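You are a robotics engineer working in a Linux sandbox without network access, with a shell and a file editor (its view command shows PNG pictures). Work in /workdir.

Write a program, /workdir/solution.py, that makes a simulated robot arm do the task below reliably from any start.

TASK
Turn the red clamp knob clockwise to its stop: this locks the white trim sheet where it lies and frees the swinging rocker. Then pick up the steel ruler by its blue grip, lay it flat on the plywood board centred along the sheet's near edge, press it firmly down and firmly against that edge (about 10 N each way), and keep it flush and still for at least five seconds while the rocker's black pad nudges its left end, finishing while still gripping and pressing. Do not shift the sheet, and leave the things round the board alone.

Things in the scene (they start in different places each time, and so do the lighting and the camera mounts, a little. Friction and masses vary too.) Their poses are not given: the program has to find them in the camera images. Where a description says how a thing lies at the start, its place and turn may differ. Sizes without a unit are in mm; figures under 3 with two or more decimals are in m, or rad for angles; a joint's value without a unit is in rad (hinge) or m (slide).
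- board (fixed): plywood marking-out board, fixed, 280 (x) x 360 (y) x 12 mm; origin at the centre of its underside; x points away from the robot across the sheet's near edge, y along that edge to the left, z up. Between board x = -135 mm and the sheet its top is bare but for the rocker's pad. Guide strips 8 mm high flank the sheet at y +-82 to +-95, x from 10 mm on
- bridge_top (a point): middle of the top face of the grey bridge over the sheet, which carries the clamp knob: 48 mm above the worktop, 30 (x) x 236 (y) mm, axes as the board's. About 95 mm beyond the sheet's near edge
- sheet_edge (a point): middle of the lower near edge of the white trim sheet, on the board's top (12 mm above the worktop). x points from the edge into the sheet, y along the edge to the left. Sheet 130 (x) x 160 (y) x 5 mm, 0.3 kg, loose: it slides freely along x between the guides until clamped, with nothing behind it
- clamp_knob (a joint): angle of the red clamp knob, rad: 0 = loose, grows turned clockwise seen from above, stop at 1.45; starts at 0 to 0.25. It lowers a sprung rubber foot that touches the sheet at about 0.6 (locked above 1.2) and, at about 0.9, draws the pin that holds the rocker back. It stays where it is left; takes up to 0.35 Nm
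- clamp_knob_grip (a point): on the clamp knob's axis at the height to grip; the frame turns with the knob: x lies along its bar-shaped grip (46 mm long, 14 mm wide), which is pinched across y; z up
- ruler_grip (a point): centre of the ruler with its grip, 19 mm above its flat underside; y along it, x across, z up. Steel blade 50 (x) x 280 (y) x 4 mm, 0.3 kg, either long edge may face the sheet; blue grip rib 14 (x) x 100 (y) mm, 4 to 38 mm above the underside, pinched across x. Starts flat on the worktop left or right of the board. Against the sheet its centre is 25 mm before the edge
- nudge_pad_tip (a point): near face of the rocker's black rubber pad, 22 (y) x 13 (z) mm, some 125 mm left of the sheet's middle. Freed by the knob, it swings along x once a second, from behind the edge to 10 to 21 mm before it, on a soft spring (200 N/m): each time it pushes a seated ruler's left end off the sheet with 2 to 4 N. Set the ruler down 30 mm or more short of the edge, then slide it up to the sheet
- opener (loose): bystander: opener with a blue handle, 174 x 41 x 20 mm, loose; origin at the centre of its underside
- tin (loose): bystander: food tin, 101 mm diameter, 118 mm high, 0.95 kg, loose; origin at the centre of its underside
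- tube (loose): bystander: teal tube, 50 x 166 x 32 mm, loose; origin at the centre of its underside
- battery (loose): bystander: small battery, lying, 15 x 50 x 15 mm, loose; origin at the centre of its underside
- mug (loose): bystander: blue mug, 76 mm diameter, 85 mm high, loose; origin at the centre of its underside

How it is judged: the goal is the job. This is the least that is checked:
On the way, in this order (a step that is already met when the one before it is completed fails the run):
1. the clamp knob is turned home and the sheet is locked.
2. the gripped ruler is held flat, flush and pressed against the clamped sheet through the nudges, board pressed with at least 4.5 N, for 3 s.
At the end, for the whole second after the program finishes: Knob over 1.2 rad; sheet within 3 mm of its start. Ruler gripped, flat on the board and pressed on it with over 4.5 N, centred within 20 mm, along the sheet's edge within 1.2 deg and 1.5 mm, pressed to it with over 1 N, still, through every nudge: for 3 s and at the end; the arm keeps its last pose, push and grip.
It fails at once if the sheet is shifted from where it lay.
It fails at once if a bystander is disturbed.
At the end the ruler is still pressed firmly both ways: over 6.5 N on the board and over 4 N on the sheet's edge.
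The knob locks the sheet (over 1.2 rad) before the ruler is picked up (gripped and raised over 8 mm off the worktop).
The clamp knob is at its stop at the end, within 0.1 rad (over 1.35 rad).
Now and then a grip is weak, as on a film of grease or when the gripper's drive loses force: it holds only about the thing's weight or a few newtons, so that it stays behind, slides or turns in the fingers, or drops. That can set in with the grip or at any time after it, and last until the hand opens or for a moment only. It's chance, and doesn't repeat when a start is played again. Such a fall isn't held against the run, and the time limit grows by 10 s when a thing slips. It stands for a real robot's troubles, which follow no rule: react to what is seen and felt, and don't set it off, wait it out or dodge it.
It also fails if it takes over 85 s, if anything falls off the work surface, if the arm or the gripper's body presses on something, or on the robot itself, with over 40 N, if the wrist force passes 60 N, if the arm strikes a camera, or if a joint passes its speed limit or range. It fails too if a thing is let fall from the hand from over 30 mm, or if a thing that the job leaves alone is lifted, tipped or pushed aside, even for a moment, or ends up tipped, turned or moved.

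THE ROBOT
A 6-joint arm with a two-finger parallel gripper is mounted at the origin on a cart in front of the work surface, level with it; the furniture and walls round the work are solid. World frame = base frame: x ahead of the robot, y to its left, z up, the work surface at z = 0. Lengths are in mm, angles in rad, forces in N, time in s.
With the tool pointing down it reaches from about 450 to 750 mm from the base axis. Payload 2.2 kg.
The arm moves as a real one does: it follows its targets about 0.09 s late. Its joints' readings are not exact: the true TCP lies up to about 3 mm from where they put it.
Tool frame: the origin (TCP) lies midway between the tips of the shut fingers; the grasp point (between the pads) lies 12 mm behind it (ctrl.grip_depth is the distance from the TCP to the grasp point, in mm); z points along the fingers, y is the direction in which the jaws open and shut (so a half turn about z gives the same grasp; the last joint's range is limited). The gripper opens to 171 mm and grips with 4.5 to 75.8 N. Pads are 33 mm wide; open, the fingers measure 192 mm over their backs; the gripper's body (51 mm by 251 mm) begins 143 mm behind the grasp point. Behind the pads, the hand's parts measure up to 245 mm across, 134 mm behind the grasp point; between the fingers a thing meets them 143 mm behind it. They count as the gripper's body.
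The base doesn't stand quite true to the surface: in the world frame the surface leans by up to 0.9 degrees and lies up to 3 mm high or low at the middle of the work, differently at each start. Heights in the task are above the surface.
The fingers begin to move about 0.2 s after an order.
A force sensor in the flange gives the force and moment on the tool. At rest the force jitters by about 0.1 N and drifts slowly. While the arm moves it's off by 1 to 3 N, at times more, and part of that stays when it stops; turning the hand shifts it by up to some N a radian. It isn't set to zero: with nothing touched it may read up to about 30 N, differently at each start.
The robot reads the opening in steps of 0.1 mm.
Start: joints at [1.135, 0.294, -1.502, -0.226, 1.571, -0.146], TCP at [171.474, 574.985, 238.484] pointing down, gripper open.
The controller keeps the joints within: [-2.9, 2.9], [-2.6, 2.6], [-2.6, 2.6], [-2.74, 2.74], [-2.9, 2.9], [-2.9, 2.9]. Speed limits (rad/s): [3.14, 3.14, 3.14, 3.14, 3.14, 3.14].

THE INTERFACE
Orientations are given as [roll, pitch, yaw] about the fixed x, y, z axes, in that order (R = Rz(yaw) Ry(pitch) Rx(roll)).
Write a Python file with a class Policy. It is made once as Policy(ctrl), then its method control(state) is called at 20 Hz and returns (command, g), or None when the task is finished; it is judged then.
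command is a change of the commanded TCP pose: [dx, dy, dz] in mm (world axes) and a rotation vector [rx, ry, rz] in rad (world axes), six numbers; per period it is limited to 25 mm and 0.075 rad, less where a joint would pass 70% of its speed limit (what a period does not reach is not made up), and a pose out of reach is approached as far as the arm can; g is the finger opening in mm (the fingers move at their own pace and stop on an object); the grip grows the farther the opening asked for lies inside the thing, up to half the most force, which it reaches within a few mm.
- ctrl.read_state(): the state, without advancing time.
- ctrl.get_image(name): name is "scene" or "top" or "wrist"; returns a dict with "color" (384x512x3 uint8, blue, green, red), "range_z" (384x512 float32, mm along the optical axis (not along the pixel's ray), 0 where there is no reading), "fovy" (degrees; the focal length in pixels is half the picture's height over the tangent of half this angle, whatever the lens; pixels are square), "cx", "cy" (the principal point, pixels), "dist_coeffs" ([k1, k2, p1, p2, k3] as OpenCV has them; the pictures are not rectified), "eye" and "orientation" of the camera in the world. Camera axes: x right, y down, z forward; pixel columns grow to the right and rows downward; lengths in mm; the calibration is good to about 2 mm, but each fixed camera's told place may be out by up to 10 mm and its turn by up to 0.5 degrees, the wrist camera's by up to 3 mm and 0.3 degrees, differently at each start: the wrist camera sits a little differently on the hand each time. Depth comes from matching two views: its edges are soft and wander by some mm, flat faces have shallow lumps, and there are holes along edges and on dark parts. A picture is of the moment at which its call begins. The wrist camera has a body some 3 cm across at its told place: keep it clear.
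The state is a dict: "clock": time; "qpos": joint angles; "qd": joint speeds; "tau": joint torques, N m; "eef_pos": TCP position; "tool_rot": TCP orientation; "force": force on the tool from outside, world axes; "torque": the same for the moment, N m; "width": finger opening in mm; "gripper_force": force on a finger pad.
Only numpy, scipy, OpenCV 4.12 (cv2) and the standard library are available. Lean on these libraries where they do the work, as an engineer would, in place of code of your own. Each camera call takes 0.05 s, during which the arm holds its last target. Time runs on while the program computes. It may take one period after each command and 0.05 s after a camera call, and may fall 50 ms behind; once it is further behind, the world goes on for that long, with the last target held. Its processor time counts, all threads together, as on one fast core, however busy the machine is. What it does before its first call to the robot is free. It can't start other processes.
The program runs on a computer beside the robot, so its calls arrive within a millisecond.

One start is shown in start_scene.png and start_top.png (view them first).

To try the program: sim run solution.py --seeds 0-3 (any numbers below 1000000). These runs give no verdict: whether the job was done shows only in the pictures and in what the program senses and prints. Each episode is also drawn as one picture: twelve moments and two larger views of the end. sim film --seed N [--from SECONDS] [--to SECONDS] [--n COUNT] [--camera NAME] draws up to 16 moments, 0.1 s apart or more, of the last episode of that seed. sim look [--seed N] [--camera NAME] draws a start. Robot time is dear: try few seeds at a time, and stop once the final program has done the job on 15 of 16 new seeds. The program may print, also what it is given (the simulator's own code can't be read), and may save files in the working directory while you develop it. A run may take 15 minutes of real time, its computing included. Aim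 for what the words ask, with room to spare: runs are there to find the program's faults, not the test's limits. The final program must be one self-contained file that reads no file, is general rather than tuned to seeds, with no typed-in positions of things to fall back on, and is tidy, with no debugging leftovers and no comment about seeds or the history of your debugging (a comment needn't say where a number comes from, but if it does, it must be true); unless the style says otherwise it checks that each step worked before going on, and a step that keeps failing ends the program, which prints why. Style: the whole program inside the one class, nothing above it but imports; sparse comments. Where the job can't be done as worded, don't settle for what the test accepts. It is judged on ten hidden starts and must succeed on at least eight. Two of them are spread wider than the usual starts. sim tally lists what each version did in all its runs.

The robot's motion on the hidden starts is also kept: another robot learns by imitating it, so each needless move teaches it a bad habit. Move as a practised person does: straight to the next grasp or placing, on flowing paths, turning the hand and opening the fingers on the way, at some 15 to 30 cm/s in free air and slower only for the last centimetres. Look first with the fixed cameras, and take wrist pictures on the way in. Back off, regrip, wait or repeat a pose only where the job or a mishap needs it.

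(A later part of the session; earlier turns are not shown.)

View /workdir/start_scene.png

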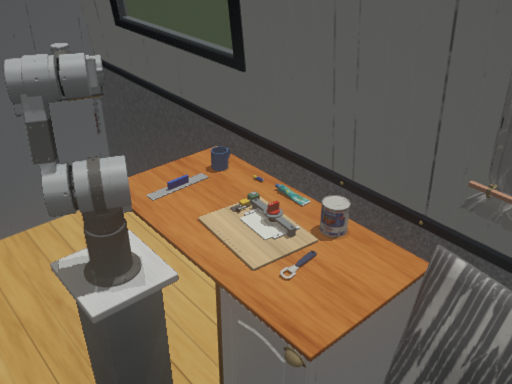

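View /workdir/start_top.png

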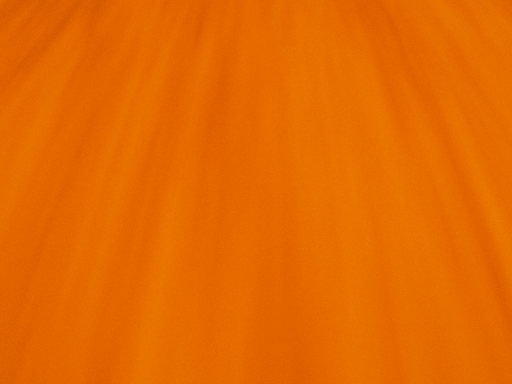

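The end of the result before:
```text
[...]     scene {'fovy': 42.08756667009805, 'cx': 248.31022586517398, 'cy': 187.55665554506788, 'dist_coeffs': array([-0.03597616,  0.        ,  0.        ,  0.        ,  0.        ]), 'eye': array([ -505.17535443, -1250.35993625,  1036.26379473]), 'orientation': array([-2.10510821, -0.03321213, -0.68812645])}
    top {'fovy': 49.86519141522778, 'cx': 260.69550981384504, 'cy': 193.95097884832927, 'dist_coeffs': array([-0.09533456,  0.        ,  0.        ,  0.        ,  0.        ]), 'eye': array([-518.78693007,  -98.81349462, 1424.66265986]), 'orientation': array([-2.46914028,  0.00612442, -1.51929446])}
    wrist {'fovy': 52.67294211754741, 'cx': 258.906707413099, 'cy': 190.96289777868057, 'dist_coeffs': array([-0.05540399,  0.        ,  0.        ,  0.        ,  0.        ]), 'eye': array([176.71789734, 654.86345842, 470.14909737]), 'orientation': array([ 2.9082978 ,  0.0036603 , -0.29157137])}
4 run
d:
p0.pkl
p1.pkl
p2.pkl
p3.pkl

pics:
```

```bash
cd /workdir; cat > v.py <<'E'
import pickle,cv2,numpy as np
rows=[]
for k in range(4):
    o=pickle.load(open(f'd/p{k}.pkl','rb'))
    rows.append(np.hstack([o[n]['color'] for n in ['scene','top','wrist']]))
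cv2.imwrite('a.png',np.vstack(rows))
o=pickle.load(open(f'd/p0.pkl','rb'))
r=[]
for n in ['scene','top','wrist']:
    z=o[n]['range_z']; print(n,np.percentile(z[z>0],[1,50,99]) if (z>0).any() else None,(z>0).mean())
    r.append(cv2.applyColorMap(np.clip(z/2500*255,0,255).astype('u1'),cv2.COLORMAP_TURBO))
cv2.imwrite('b.png',np.hstack(r))
E
python3 v.py; ls pics; ls
```

View /workdir/a.png

View /workdir/b.png

```text
scene [1210.26215332 1687.18109131 3365.44970215] 0.96600341796875
top [216.90615082 298.41299438 496.81990051] 0.9960225423177084
wrist [  76.87028709 1301.98858643 1551.50588989] 0.9773661295572916
a.png
b.png
d
pics
probe.py
start_scene.png
start_top.png
v.py
```

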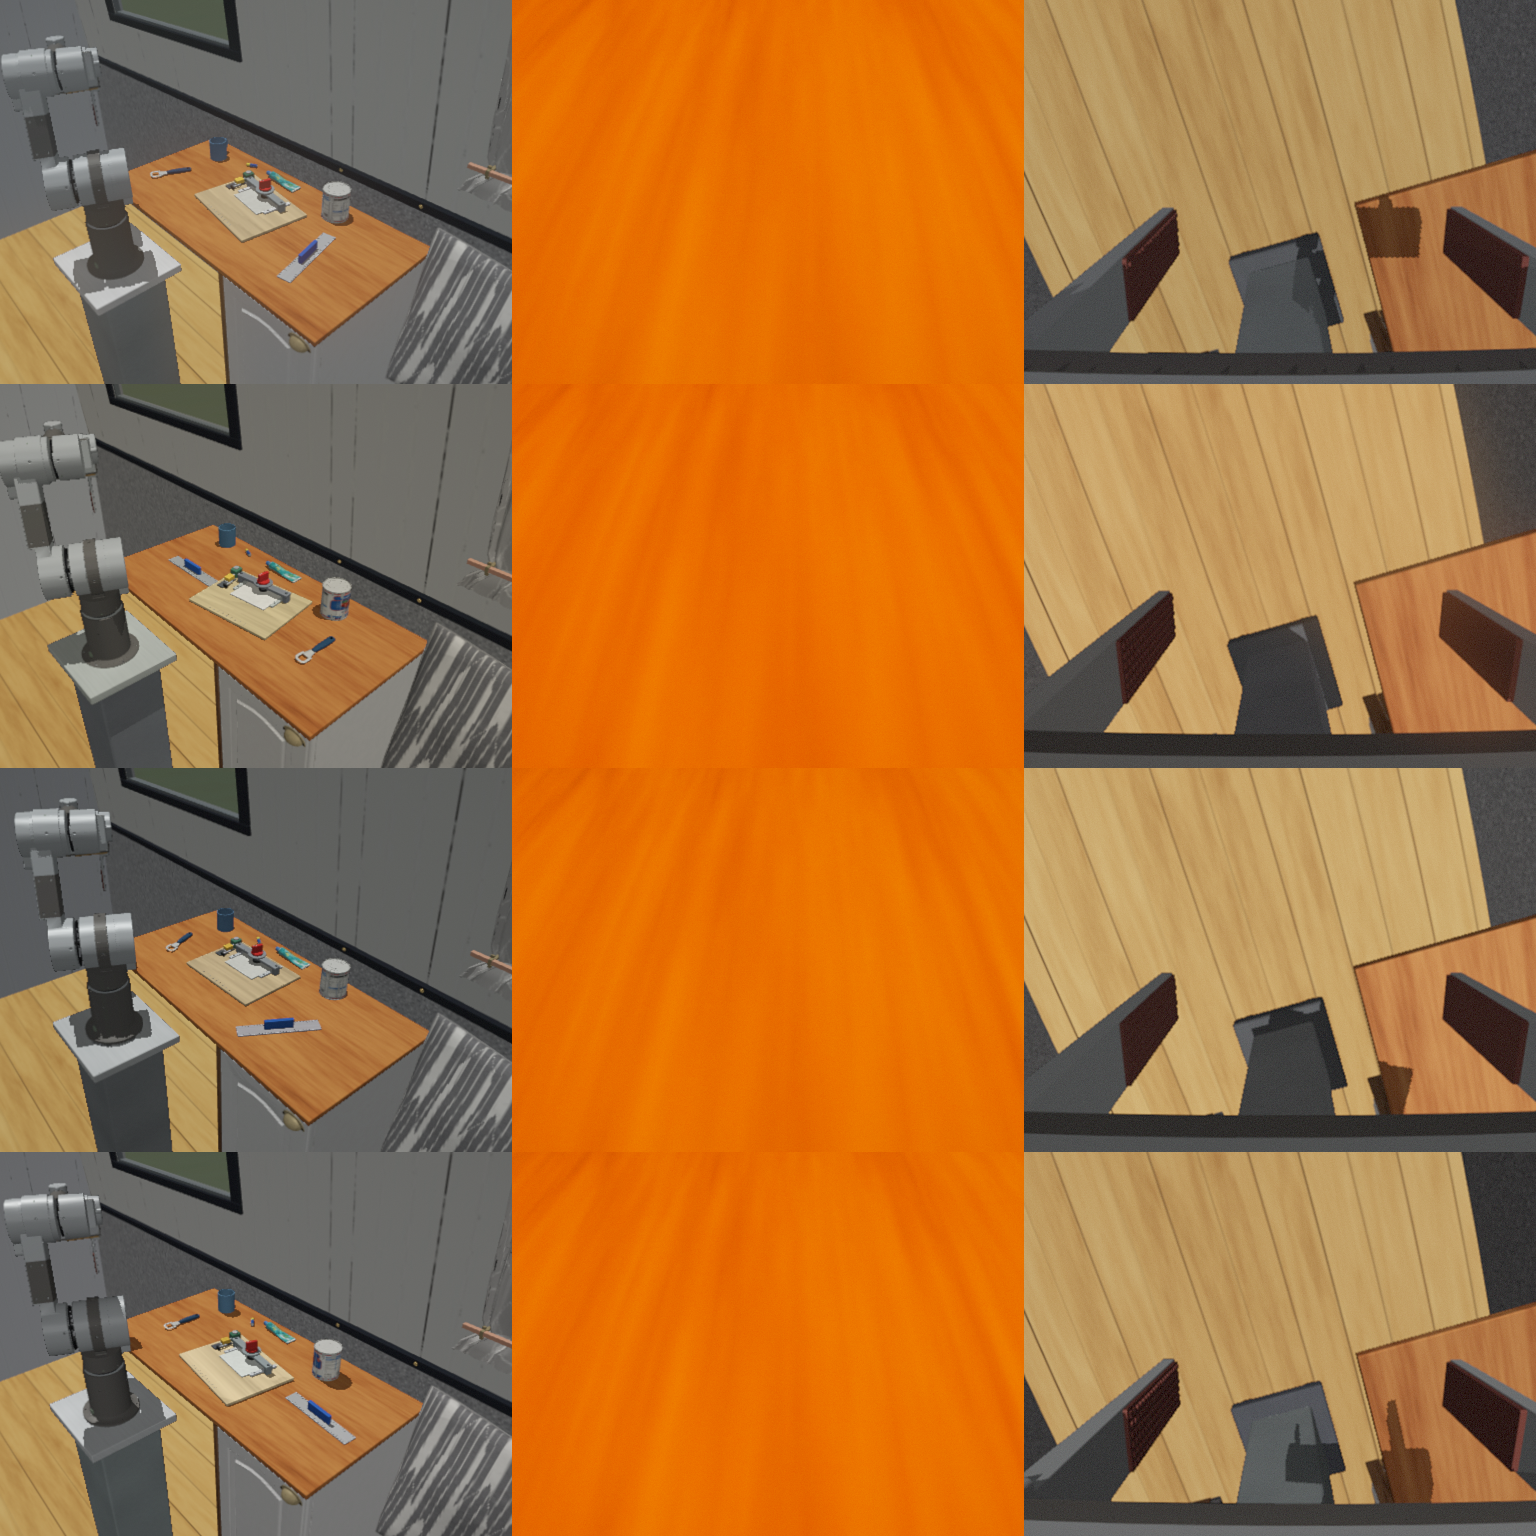

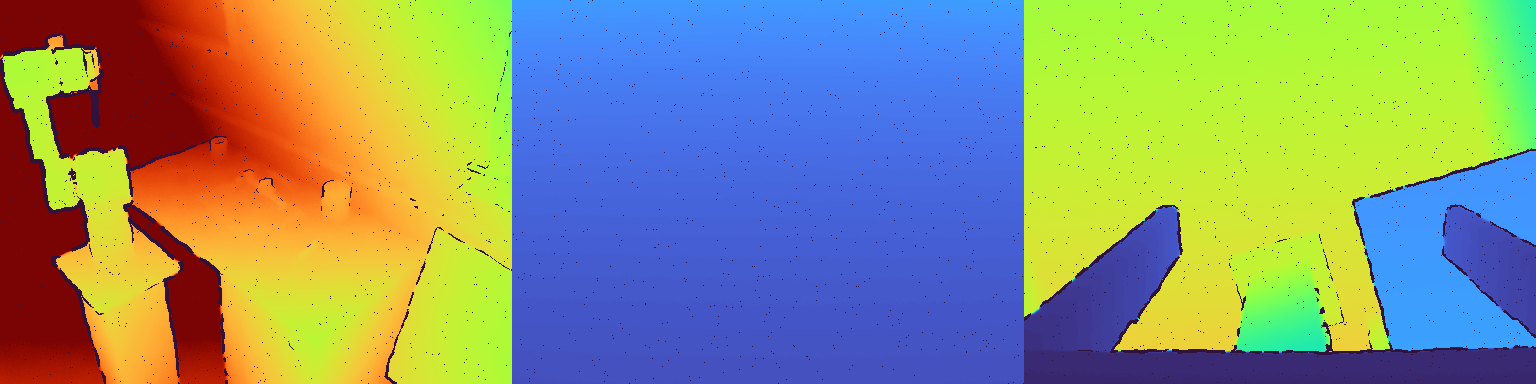

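```bash
cd /workdir; cat > lib.py <<'E'
import pickle,cv2,numpy as np
from scipy.spatial.transform import Rotation as Ro
def K(im):
    f=192/np.tan(np.radians(im['fovy'])/2)
    return np.array([[f,0,im['cx']],[0,f,im['cy']],[0,0,1.]])
def cloud(im):
    u,v=np.meshgrid(np.arange(512.),np.arange(384.))
    n=cv2.undistortPoints(np.stack([u,v],-1).reshape(-1,1,2),K(im),im['dist_coeffs']).reshape(384,512,2)
    R=Ro.from_euler('xyz',im['orientation']).as_matrix()
    d=np.dstack([n,np.ones((384,512))])@R.T
    return im['eye']+d*im['range_z'][...,None]
def proj(im,P):
    R=Ro.from_euler('xyz',im['orientation']).as_matrix()
    c=(P.reshape(-1,3)-im['eye'])@R
    return cv2.projectPoints(c,np.zeros(3),np.zeros(3),K(im),im['dist_coeffs'])[0].reshape(P.shape[:-1]+(2,))
def ortho(im,z,x0,x1,y0,y1,s):
    X,Y=np.meshgrid(np.arange(x1,x0,-s),np.arange(y1,y0,-s),indexing='ij')
    uv=proj(im,np.dstack([X,Y,np.full(X.shape,z)]).astype(float)).astype('f4')
    return cv2.remap(im['color'],uv[...,0],uv[...,1],cv2.INTER_CUBIC),uv
E
cat > v.py <<'E'
from lib import *
rows=[]
for k in range(4):
    o=pickle.load(open(f'd/p{k}.pkl','rb'));im=o['scene']
    c,uv=ortho(im,5,250,950,-650,650,1.6)
    P=cloud(im); h=cv2.remap(P[...,2].astype('f4'),uv[...,0],uv[...,1],cv2.INTER_NEAREST)
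    rows.append(np.hstack([c,cv2.applyColorMap(np.clip((h+20)/80*255,0,255).astype('u1'),cv2.COLORMAP_TURBO)]))
    st=o['st'];R=Ro.from_euler('xyz',st['tool_rot']);w=o['wrist']
    print(R.inv().apply(w['eye']-st['eef_pos']),(R.inv()*Ro.from_euler('xyz',w['orientation'])).as_matrix().round(3))
cv2.imwrite('a.png',np.vstack(rows))
cv2.imwrite('b.png',np.vstack([np.hstack([cv2.resize(pickle.load(open(f'd/p{k}.pkl','rb'))['scene']['color'][130:290,140:360],None,fx=4,fy=4,interpolation=cv2.INTER_CUBIC) for k in kk]) for kk in [(0,1),(2,3)]]))
E
python3 v.py
```

View /workdir/a.png

View /workdir/b.png

```text
[  77.26622674  -18.07349671 -238.59176928] [[-0.002 -0.976 -0.218]
 [ 1.    -0.001 -0.002]
 [ 0.002 -0.218  0.976]]
[  77.25787809  -18.05702056 -238.61532025] [[-0.002 -0.976 -0.218]
 [ 1.    -0.001 -0.002]
 [ 0.002 -0.218  0.976]]
[  77.27111536  -18.03238025 -238.62407165] [[-0.002 -0.976 -0.218]
 [ 1.    -0.001 -0.002]
 [ 0.002 -0.218  0.976]]
[  77.26754709  -18.00633855 -238.61225867] [[-0.002 -0.976 -0.218]
 [ 1.    -0.001 -0.002]
 [ 0.002 -0.218  0.976]]
```

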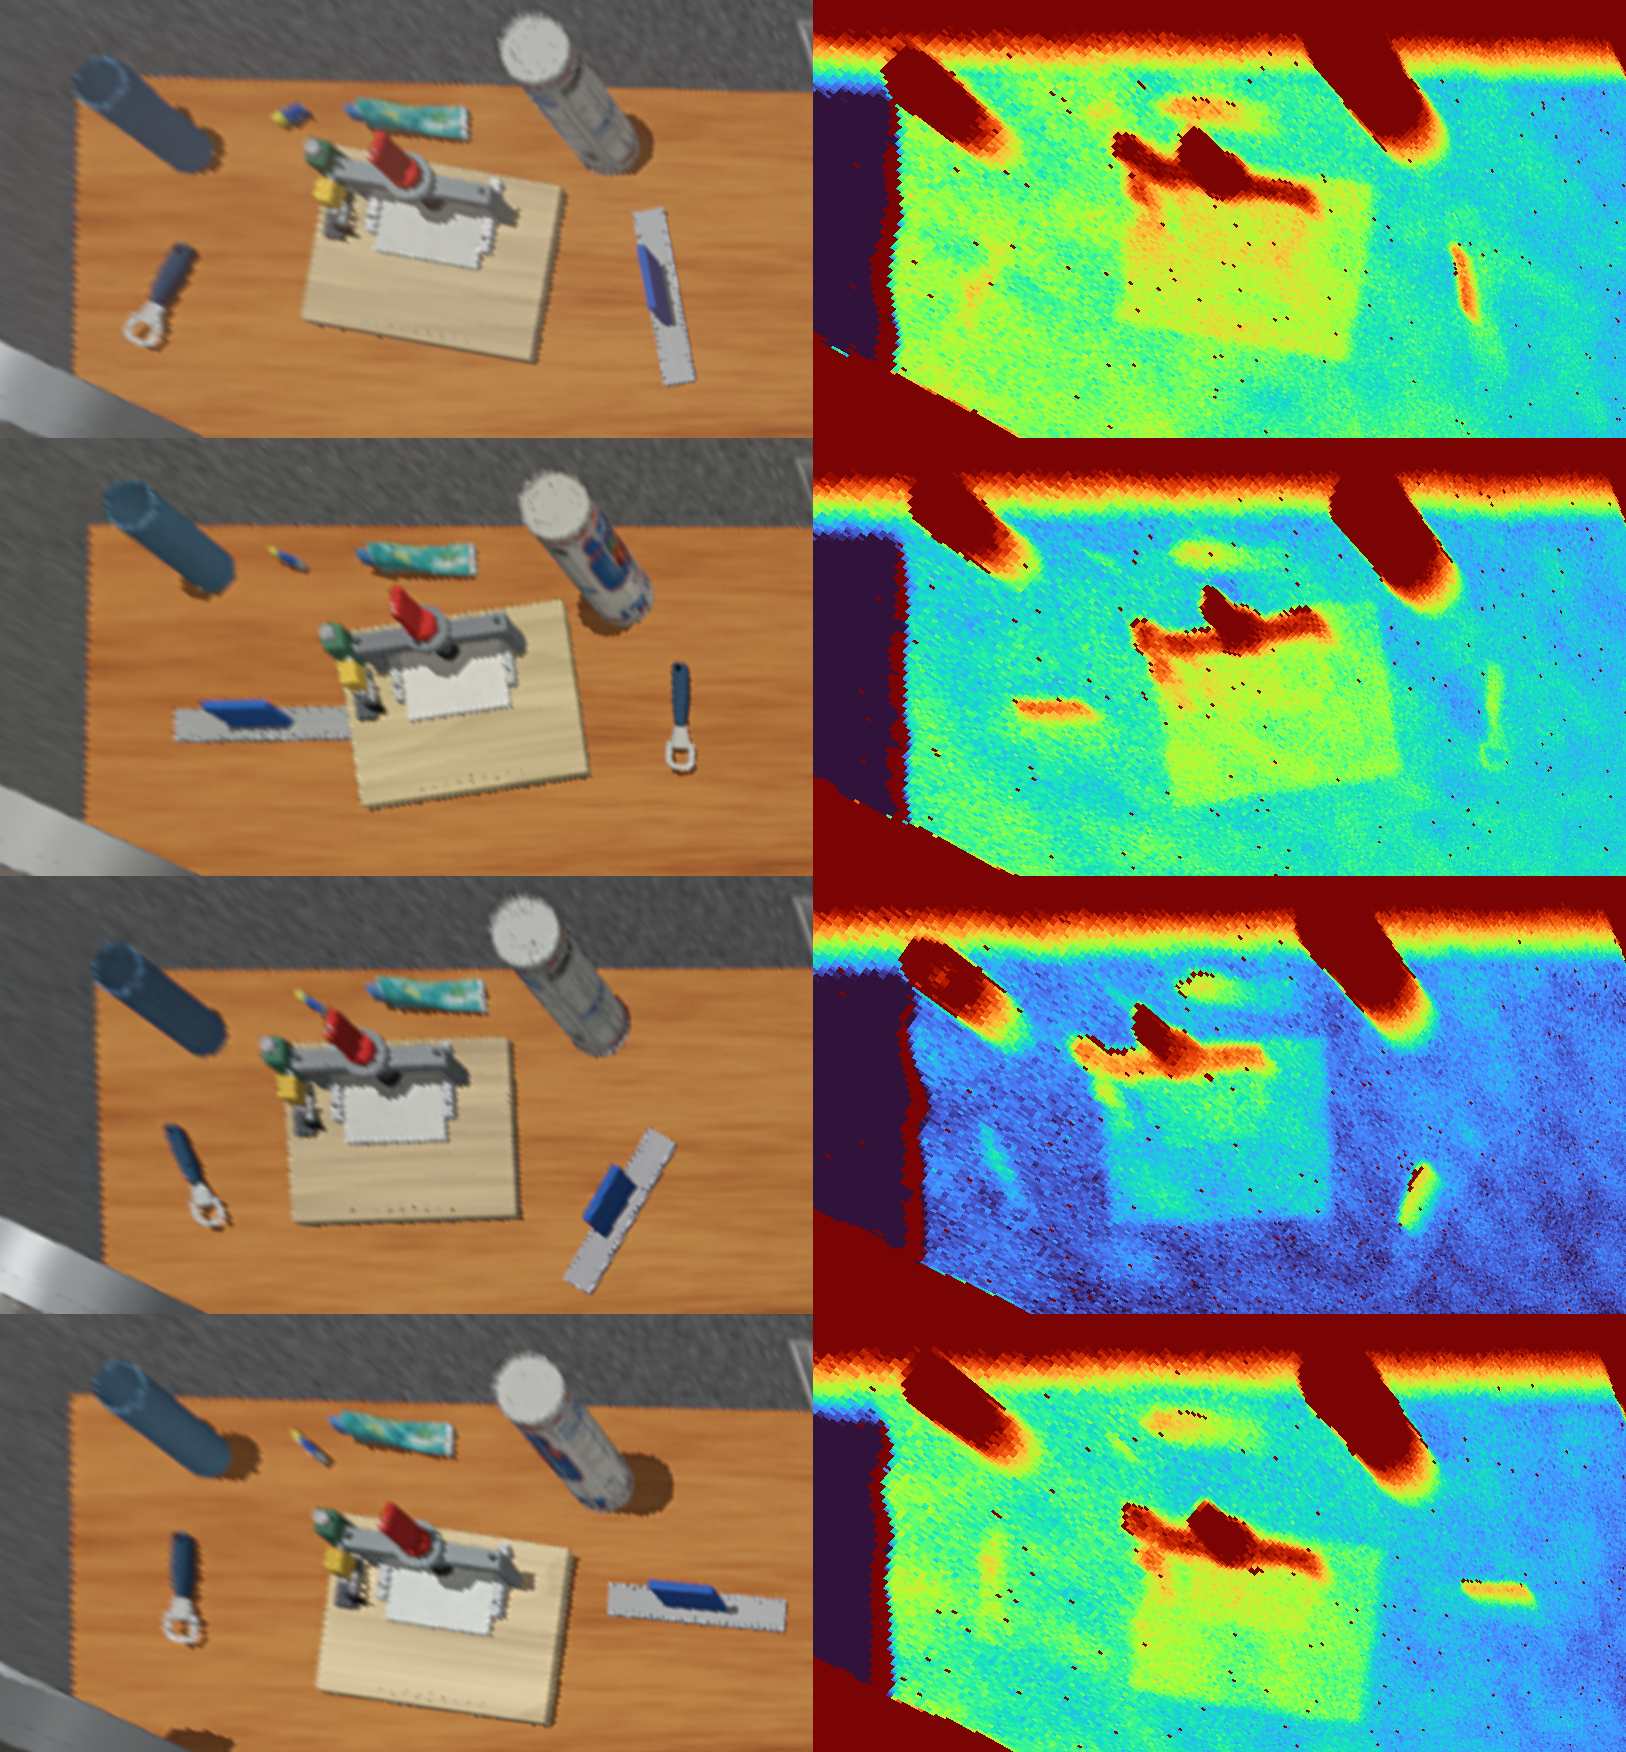

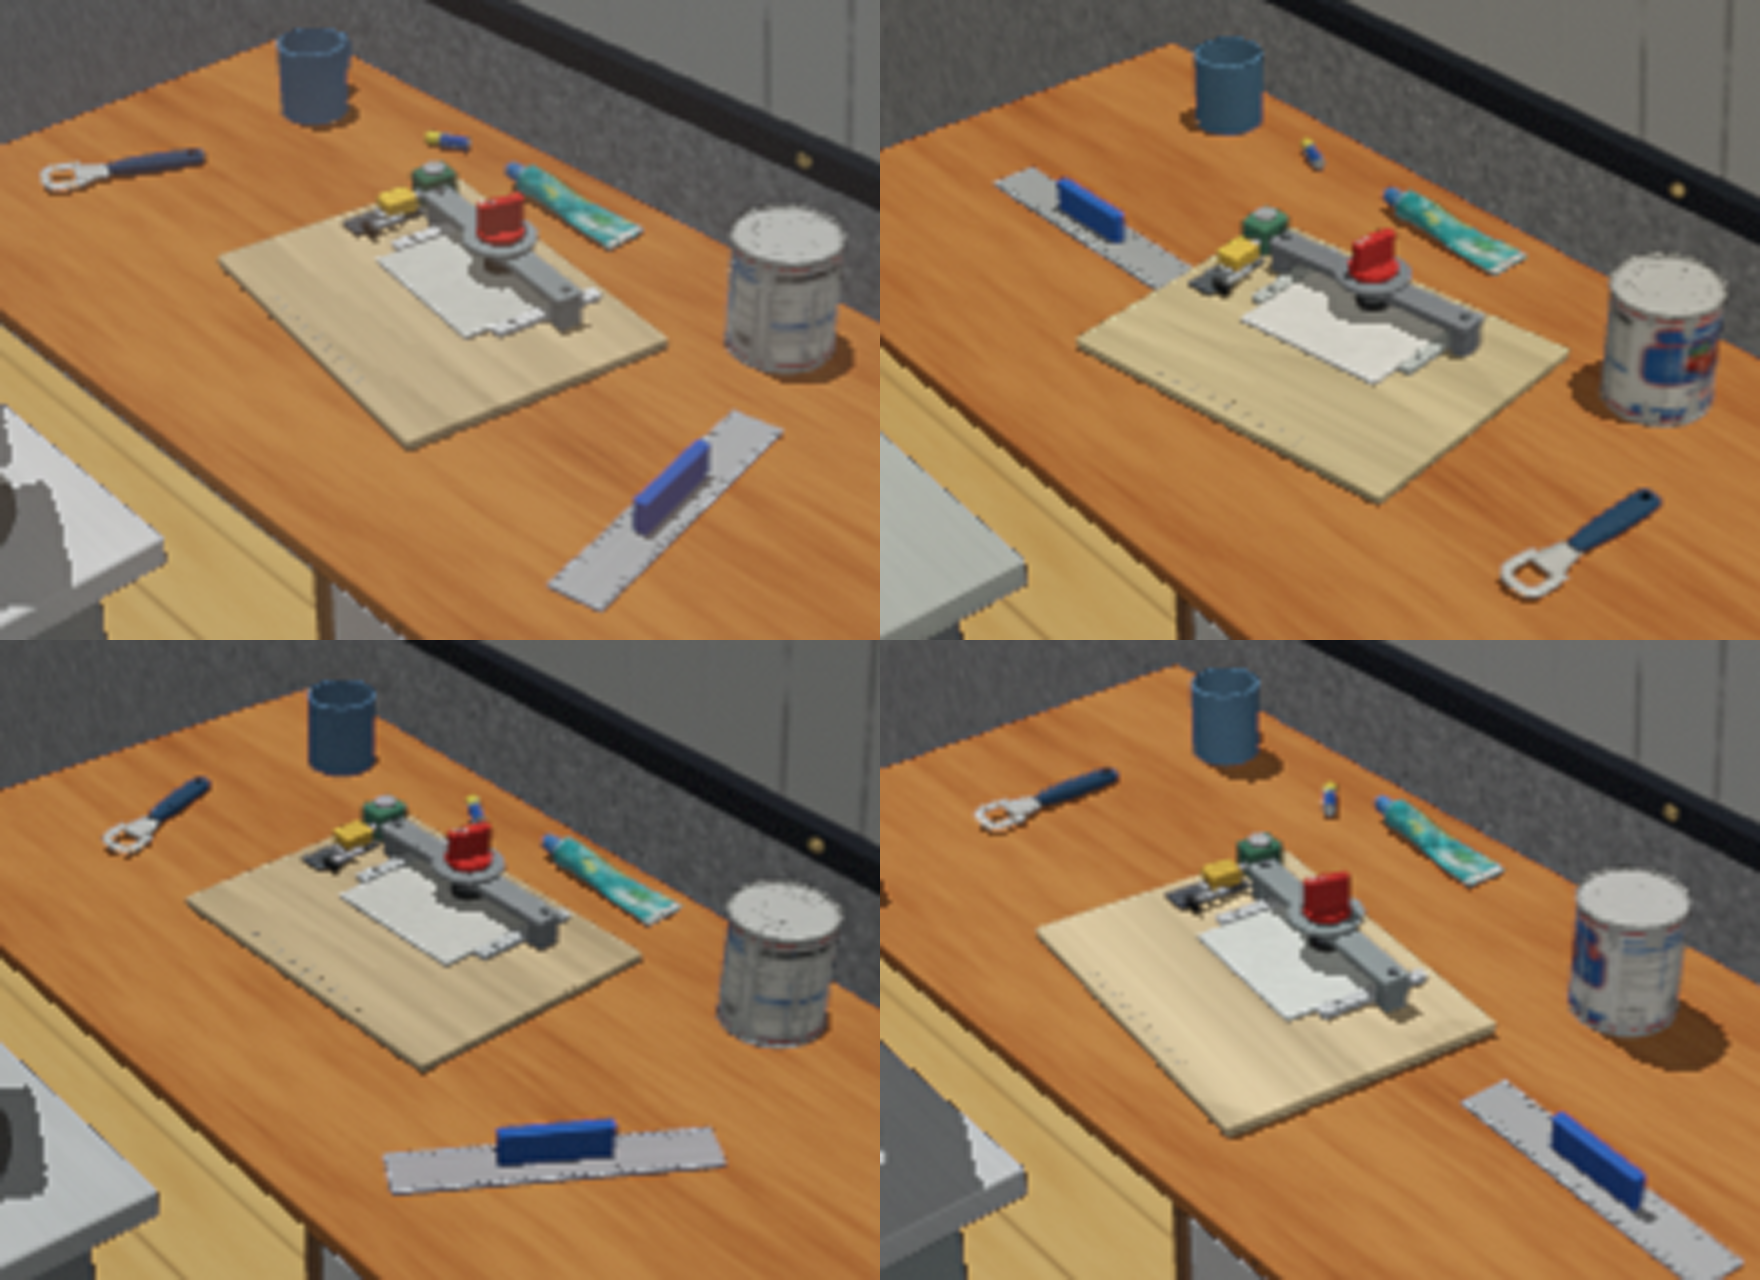

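```bash
cd /workdir; cat > v.py <<'E'
from lib import *
for k in range(4):
    o=pickle.load(open(f'd/p{k}.pkl','rb'));im=o['scene']
    P=cloud(im);hsv=cv2.cvtColor(im['color'],cv2.COLOR_BGR2HSV);H,S,V=[hsv[...,i].astype(int) for i in range(3)]
    ok=(im['range_z']>0)&(P[...,0]>250)&(P[...,0]<900)&(abs(P[...,1])<750)&(P[...,2]>-40)&(P[...,2]<160)
    wood=ok&(H>8)&(H<20)&(S>130)&(P[...,2]<30)
    Q=P[wood];a=np.linalg.lstsq(np.c_[Q[:,:2],np.ones(len(Q))],Q[:,2],rcond=None)[0]
    h=P[...,2]-P[...,:2]@a[:2]-a[2]
    print(k,a,h[wood].std(),np.median(hsv[wood],0))
    wall=(P[...,2]>100)&(P[...,2]<600)&(abs(P[...,1])<300)&(P[...,0]>780)
    for z0 in range(100,600,50):
        m=wall&(abs(P[...,2]-z0)<25)
        if m.any(): print('wall',z0,np.percentile(P[m][:,0],[5,50]).round(),end=';')
    print()
    for name,m in [('red',ok&((H<6)|(H>170))&(S>130)),('blue',ok&(H>98)&(H<135)&(S>70)),('grey',ok&(S<45)&(V>110)&(h<25)),('ply',ok&(H>14)&(H<35)&(S>45)&(S<125)&(h>4))]:
        n,L,s,c=cv2.connectedComponentsWithStats(m.astype('u1'))
        for i in range(1,n):
            if s[i,4]>25: print('  ',name,s[i,4],np.median(P[L==i],0).round(),np.percentile(h[L==i],[10,50,90]).round(),np.median(hsv[L==i],0))
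E
python3 v.py
```

```text
0 [-5.06565563e-03  1.62183216e-02  1.47277573e+01] 3.739764019273301 [ 14. 159. 178.]
wall 100 [807. 819.];wall 150 [793. 804.];wall 200 [811. 819.];wall 250 [809. 815.];wall 300 [801. 808.];wall 350 [797. 803.];wall 400 [792. 798.];wall 450 [784. 791.];wall 500 [781. 787.];wall 550 [780. 783.];
   red 111 [598. -81.  83.] [59. 72. 87.] [  4. 161. 115.]
   blue 69 [716. 331.  92.] [67. 75. 82.] [106.  74.  89.]
   blue 172 [ 463. -422.   34.] [17. 28. 36.] [123.  86.  95.]
   grey 38 [429. 381.  23.] [-2.  5.  9.] [ 22.    7.  176.5]
   grey 619 [556. -65.  28.] [12. 17. 21.] [ 30.  10. 194.]
   grey 627 [ 420. -425.   10.] [0. 4. 9.] [ 90.   2. 170.]
   grey 325 [ 486. -670.  -32.] [-40. -33. -23.] [ 12.  11. 117.]
   ply 2681 [ 472. -117.   23.] [ 7. 12. 17.] [ 20.  71. 190.]
   ply 27 [668.  51.  37.] [11. 25. 38.] [ 20.  71. 192.]
   ply 56 [ 651. -108.   23.] [ 6. 13. 26.] [ 20.  70. 191.]
1 [-1.21239102e-02  6.39424682e-03  1.23281391e+01] 3.804702498631988 [ 14. 170. 176.]
wall 100 [808. 817.];wall 150 [796. 807.];wall 200 [812. 819.];wall 250 [810. 817.];wall 300 [805. 812.];wall 350 [800. 806.];wall 400 [795. 802.];wall 450 [789. 797.];wall 500 [785. 792.];wall 550 [781. 786.];
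   red 115 [586. -94.  72.] [57. 67. 84.] [  1. 197. 130.]
   blue 351 [731. 293.  64.] [14. 59. 76.] [102. 108.  89.]
   blue 139 [483. 212.  32.] [11. 24. 34.] [109. 189.  96.]
   blue 88 [ 667. -376.   65.] [48. 63. 79.] [106. 143.  89.]
   blue 121 [ 532. -447.   16.] [ 8. 13. 17.] [104. 135.  93.]
   grey 318 [481. 177.  11.] [-1.  4.  9.] [ 42.    6.  158.5]
   grey 28 [ 747. -103.   10.] [ 2.  7. 10.] [ 68.5  29.5 168.5]
   grey 745 [ 543. -107.   22.] [12. 17. 21.] [ 24.  16. 207.]
   grey 61 [ 670. -375.   22.] [ 7. 20. 24.] [ 23.  22. 123.]
   grey 109 [ 450. -445.   12.] [ 4.  8. 12.] [ 25.  15. 182.]
   grey 339 [ 467. -663.  -33.] [-41. -35. -26.] [ 23.  15. 134.]
   ply 2925 [ 460. -171.   17.] [ 7. 12. 16.] [ 22.  79. 193.]
2 [ 1.71564835e-02  8.45660424e-04 -1.77060243e+01] 3.7973672932112286 [ 15. 166. 177.]
wall 100 [798. 808.];wall 150 [793. 805.];wall 200 [805. 812.];wall 250 [800. 807.];wall 300 [794. 801.];wall 350 [786. 794.];wall 400 [782. 788.];wall 450 [780. 784.];wall 500 [780. 782.];wall 550 [781. 781.];
   red 102 [616.  14.  62.] [59. 69. 85.] [  1. 199. 100.]
   blue 318 [697. 319.  53.] [18. 58. 73.] [104. 113.  70.]
   blue 54 [506. 358.   4.] [ 5. 12. 16.] [105.  141.5  90. ]
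   blue 274 [ 421. -333.   14.] [11. 25. 37.] [109. 191.  79.]
   grey 51 [437. 337.  -6.] [0. 4. 9.] [ 25.   7. 176.]
   grey 550 [565.   8.   9.] [13. 17. 22.] [ 34.   9. 193.]
   grey 645 [ 408. -337.   -7.] [-1.  3.  8.] [130.   5. 162.]
   ply 2430 [489. -59.   3.] [ 7. 12. 16.] [ 20.  75. 184.]
   ply 26 [672. -26.  16.] [14. 22. 30.] [ 19.   81.5 176. ]
3 [0.00463449 0.0181726  3.62064346] 3.818078034437078 [ 14. 166. 180.]
wall 100 [804. 813.];wall 150 [789. 799.];wall 200 [804. 811.];wall 250 [800. 807.];wall 300 [792. 799.];wall 350 [788. 794.];wall 400 [782. 788.];wall 450 [781. 784.];wall 500 [780. 783.];wall 550 [780. 782.];
   red 126 [525. -87.  73.] [58. 68. 84.] [  1. 199. 100.]
   blue 344 [703. 284.  72.] [17. 60. 76.] [103. 112.  91.]
   blue 64 [528. 330.  21.] [ 4.  9. 16.] [105.  139.   78.5]
   blue 55 [ 645. -302.   61.] [46. 60. 81.] [108. 117.  85.]
   blue 242 [ 481. -466.   24.] [10. 26. 36.] [110.  188.5  91. ]
   grey 54 [455. 338.  17.] [ 1.  5. 12.] [ 18.    8.5 176.5]
   grey 660 [476. -81.  23.] [15. 19. 22.] [ 48.   7. 210.]
   grey 55 [ 657. -347.   20.] [11. 19. 24.] [ 25.  12. 121.]
   grey 695 [ 479. -501.   -0.] [-1.  2.  6.] [ 90.   3. 169.]
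   grey 68 [ 528. -656.  -36.] [-33. -31. -24.] [  5.5   2.  116. ]
   grey 30 [ 277. -658.  -35.] [-30. -28. -20.] [ 30.   2. 115.]
   ply 32 [595.  48.  26.] [ 9. 19. 32.] [ 20.   71.5 197.5]
   ply 2984 [ 397. -131.   16.] [ 8. 13. 17.] [ 20.  69. 207.]
```

```bash
cd /workdir; cat > ex1.py <<'E'
import numpy as np, cv2, pickle, time, os
from scipy.spatial.transform import Rotation as Ro
class Policy:
    def __init__(s, ctrl):
        s.c=ctrl; s.log=[]; s.ims=[]; s.tag=''
        s.st=ctrl.read_state()
        s.p=s.st['eef_pos'].copy(); s.R=Ro.from_euler('xyz',s.st['tool_rot']); s.g=171
        s.gen=s.run()
    def snap(s,n='wrist'):
        st=s.c.read_state(); im=s.c.get_image(n); s.ims.append((s.tag,n,st,im)); return im
    def control(s, st):
        s.st=st
        try: p,R=next(s.gen)
        except StopIteration:
            pickle.dump((s.log,s.ims),open('d/ex1.pkl','wb')); return None
        s.log.append((s.tag,st,p.copy(),R.as_rotvec(),s.g))
        d=np.r_[p-s.p,(R*s.R.inv()).as_rotvec()]; s.p=p.copy(); s.R=R
        return d,s.g
    def mv(s,p,yaw,T,snaps=()):
        p0=s.p.copy();R0=s.R;rv=(Ro.from_euler('xyz',[np.pi,0,yaw])*R0.inv()).as_rotvec();n=int(T*20)
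        for i in range(1,n+1):
            u=i/n;u=u*u*(3-2*u)
            if i in snaps: s.snap()
            yield p0+(np.array(p)-p0)*u,Ro.from_rotvec(rv*u)*R0
    def wait(s,n):
        for i in range(n): yield s.p,s.R
    def run(s):
        s.snap('scene')
        s.tag='go'; s.g=70
        k=np.array([598,-81.]);b=-0.16
        yield from s.mv([*k,220],b,3.5,(50,58,64))
        yield from s.wait(5); s.snap()
        s.tag='down'
        yield from s.mv([*k,130],b,1,(10,))
        yield from s.wait(5); s.snap()
        s.tag='turn'; s.g=14
        yield from s.mv([*k,130],b-1.5,1.6)
        yield from s.wait(5); s.snap()
        s.tag='board'; s.g=0
        yield from s.mv([450,-60,60],b-1.57,1.2)
        yield from s.wait(5); s.snap()
        yield from s.mv([450,-60,25],b-1.57,0.6)
        yield from s.wait(5)
        s.tag='press'; f0=s.st['force'].copy()
        for i in range(120):
            if s.st['force'][2]-f0[2]>12: break
            yield s.p+[0,0,-.25],s.R
        yield from s.wait(20)
        s.tag='lat'
        for i in range(15): yield s.p+[0.2,0,0],s.R
        yield from s.wait(15)
        s.tag='up'
        for i in range(20): yield s.p+[0,0,.25],s.R
        s.g=70
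        yield from s.mv([450,-60,150],b-1.57,0.8)
        s.tag='ruler'
        yield from s.mv([460,-425,150],0.2,2,(25,32))
        yield from s.wait(5); s.snap()
        yield from s.mv([460,-425,70],0.2,.8)
        yield from s.wait(5); s.snap()
E
sim run ex1.py --seeds 0; ls pics; cat > v.py <<'E'
from lib import *
log,ims=pickle.load(open('d/ex1.pkl','rb'))
I=[i[3]['color'] for i in ims[1:]]
while len(I)%3: I.append(I[0]*0)
cv2.imwrite('a.png',np.vstack([np.hstack(I[i:i+3]) for i in range(0,len(I),3)]))
np.set_printoptions(precision=2,suppress=True,linewidth=200)
for i,(t,st,p,r,g) in enumerate(log):
    if i%4==0 or t in('press','lat','up'): print(t,round(st['clock'],2),p,st['eef_pos']-p,np.degrees((Ro.from_euler('xyz',st['tool_rot'])*Ro.from_rotvec(r).inv()).as_rotvec()),st['force'],st['torque'],st['width'],round(st['gripper_force'],1))
E
python3 v.py
```

View /workdir/a.png

```text
seed 0: stopped at 13.34 s: the force at the wrist passed 60 N (13.34 s)
  peaks (forces smoothed over 0.04 s; joint_speed as a share of its limit): {'wrist_N': 60.0, 'joint_speed': 0.45}
seed 0 drawn, picture: /workdir/pics/film_5_0.png
1 run
film_5_0.png
Traceback (most recent call last):
  File "/workdir/v.py", line 2, in <module>
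    log,ims=pickle.load(open('d/ex1.pkl','rb'))
                        ~~~~^^^^^^^^^^^^^^^^^^
FileNotFoundError: [Errno 2] No such file or directory: 'd/ex1.pkl'
```

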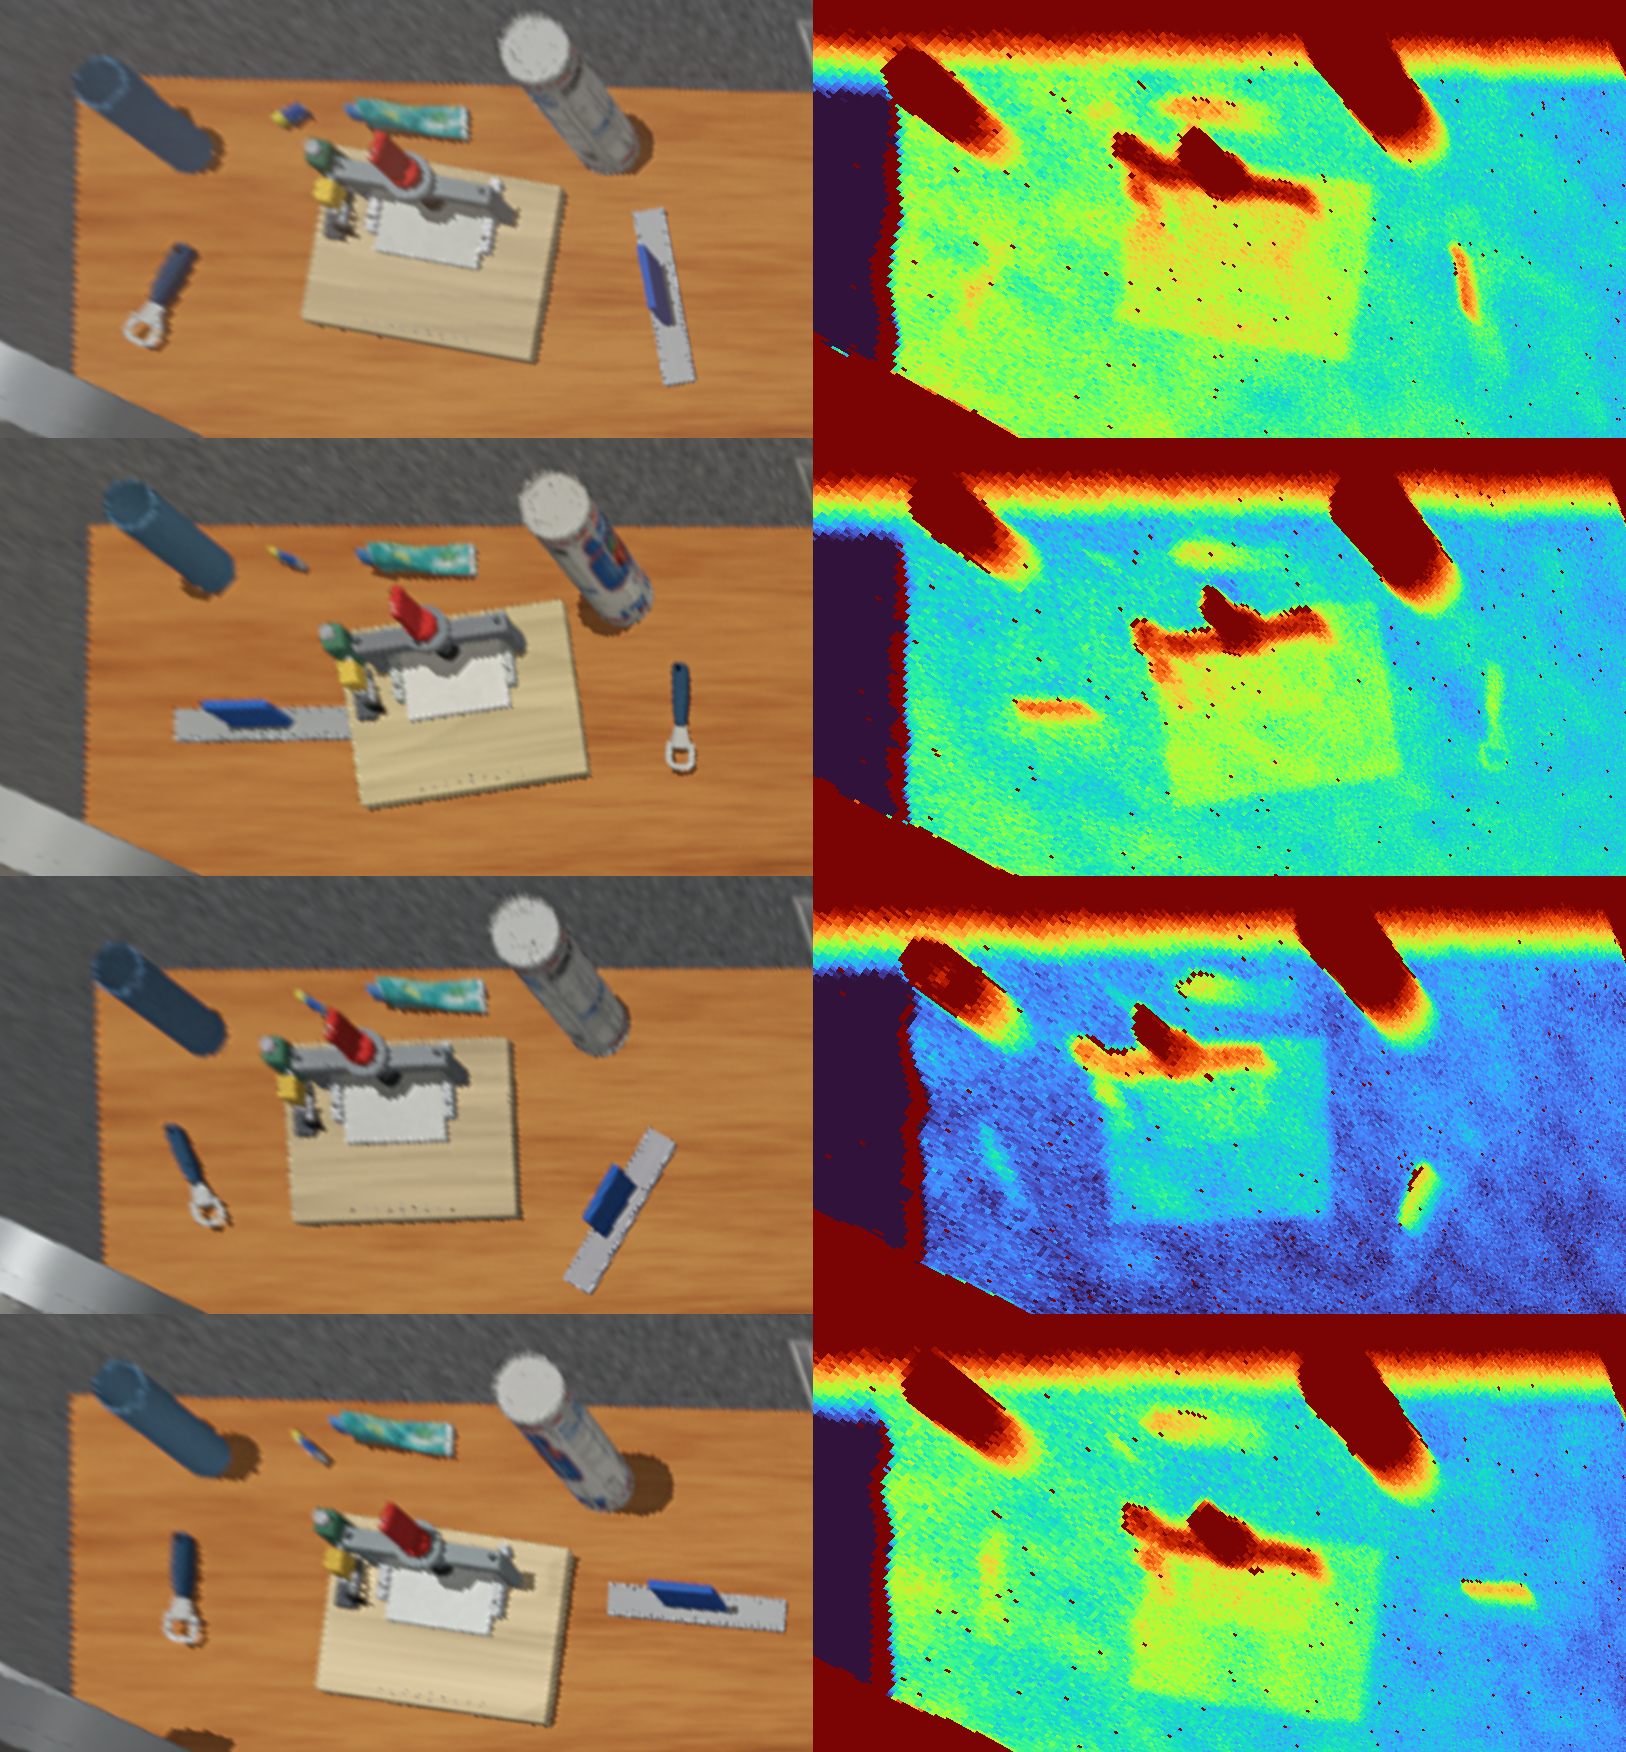

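View /workdir/pics/film_5_0.png

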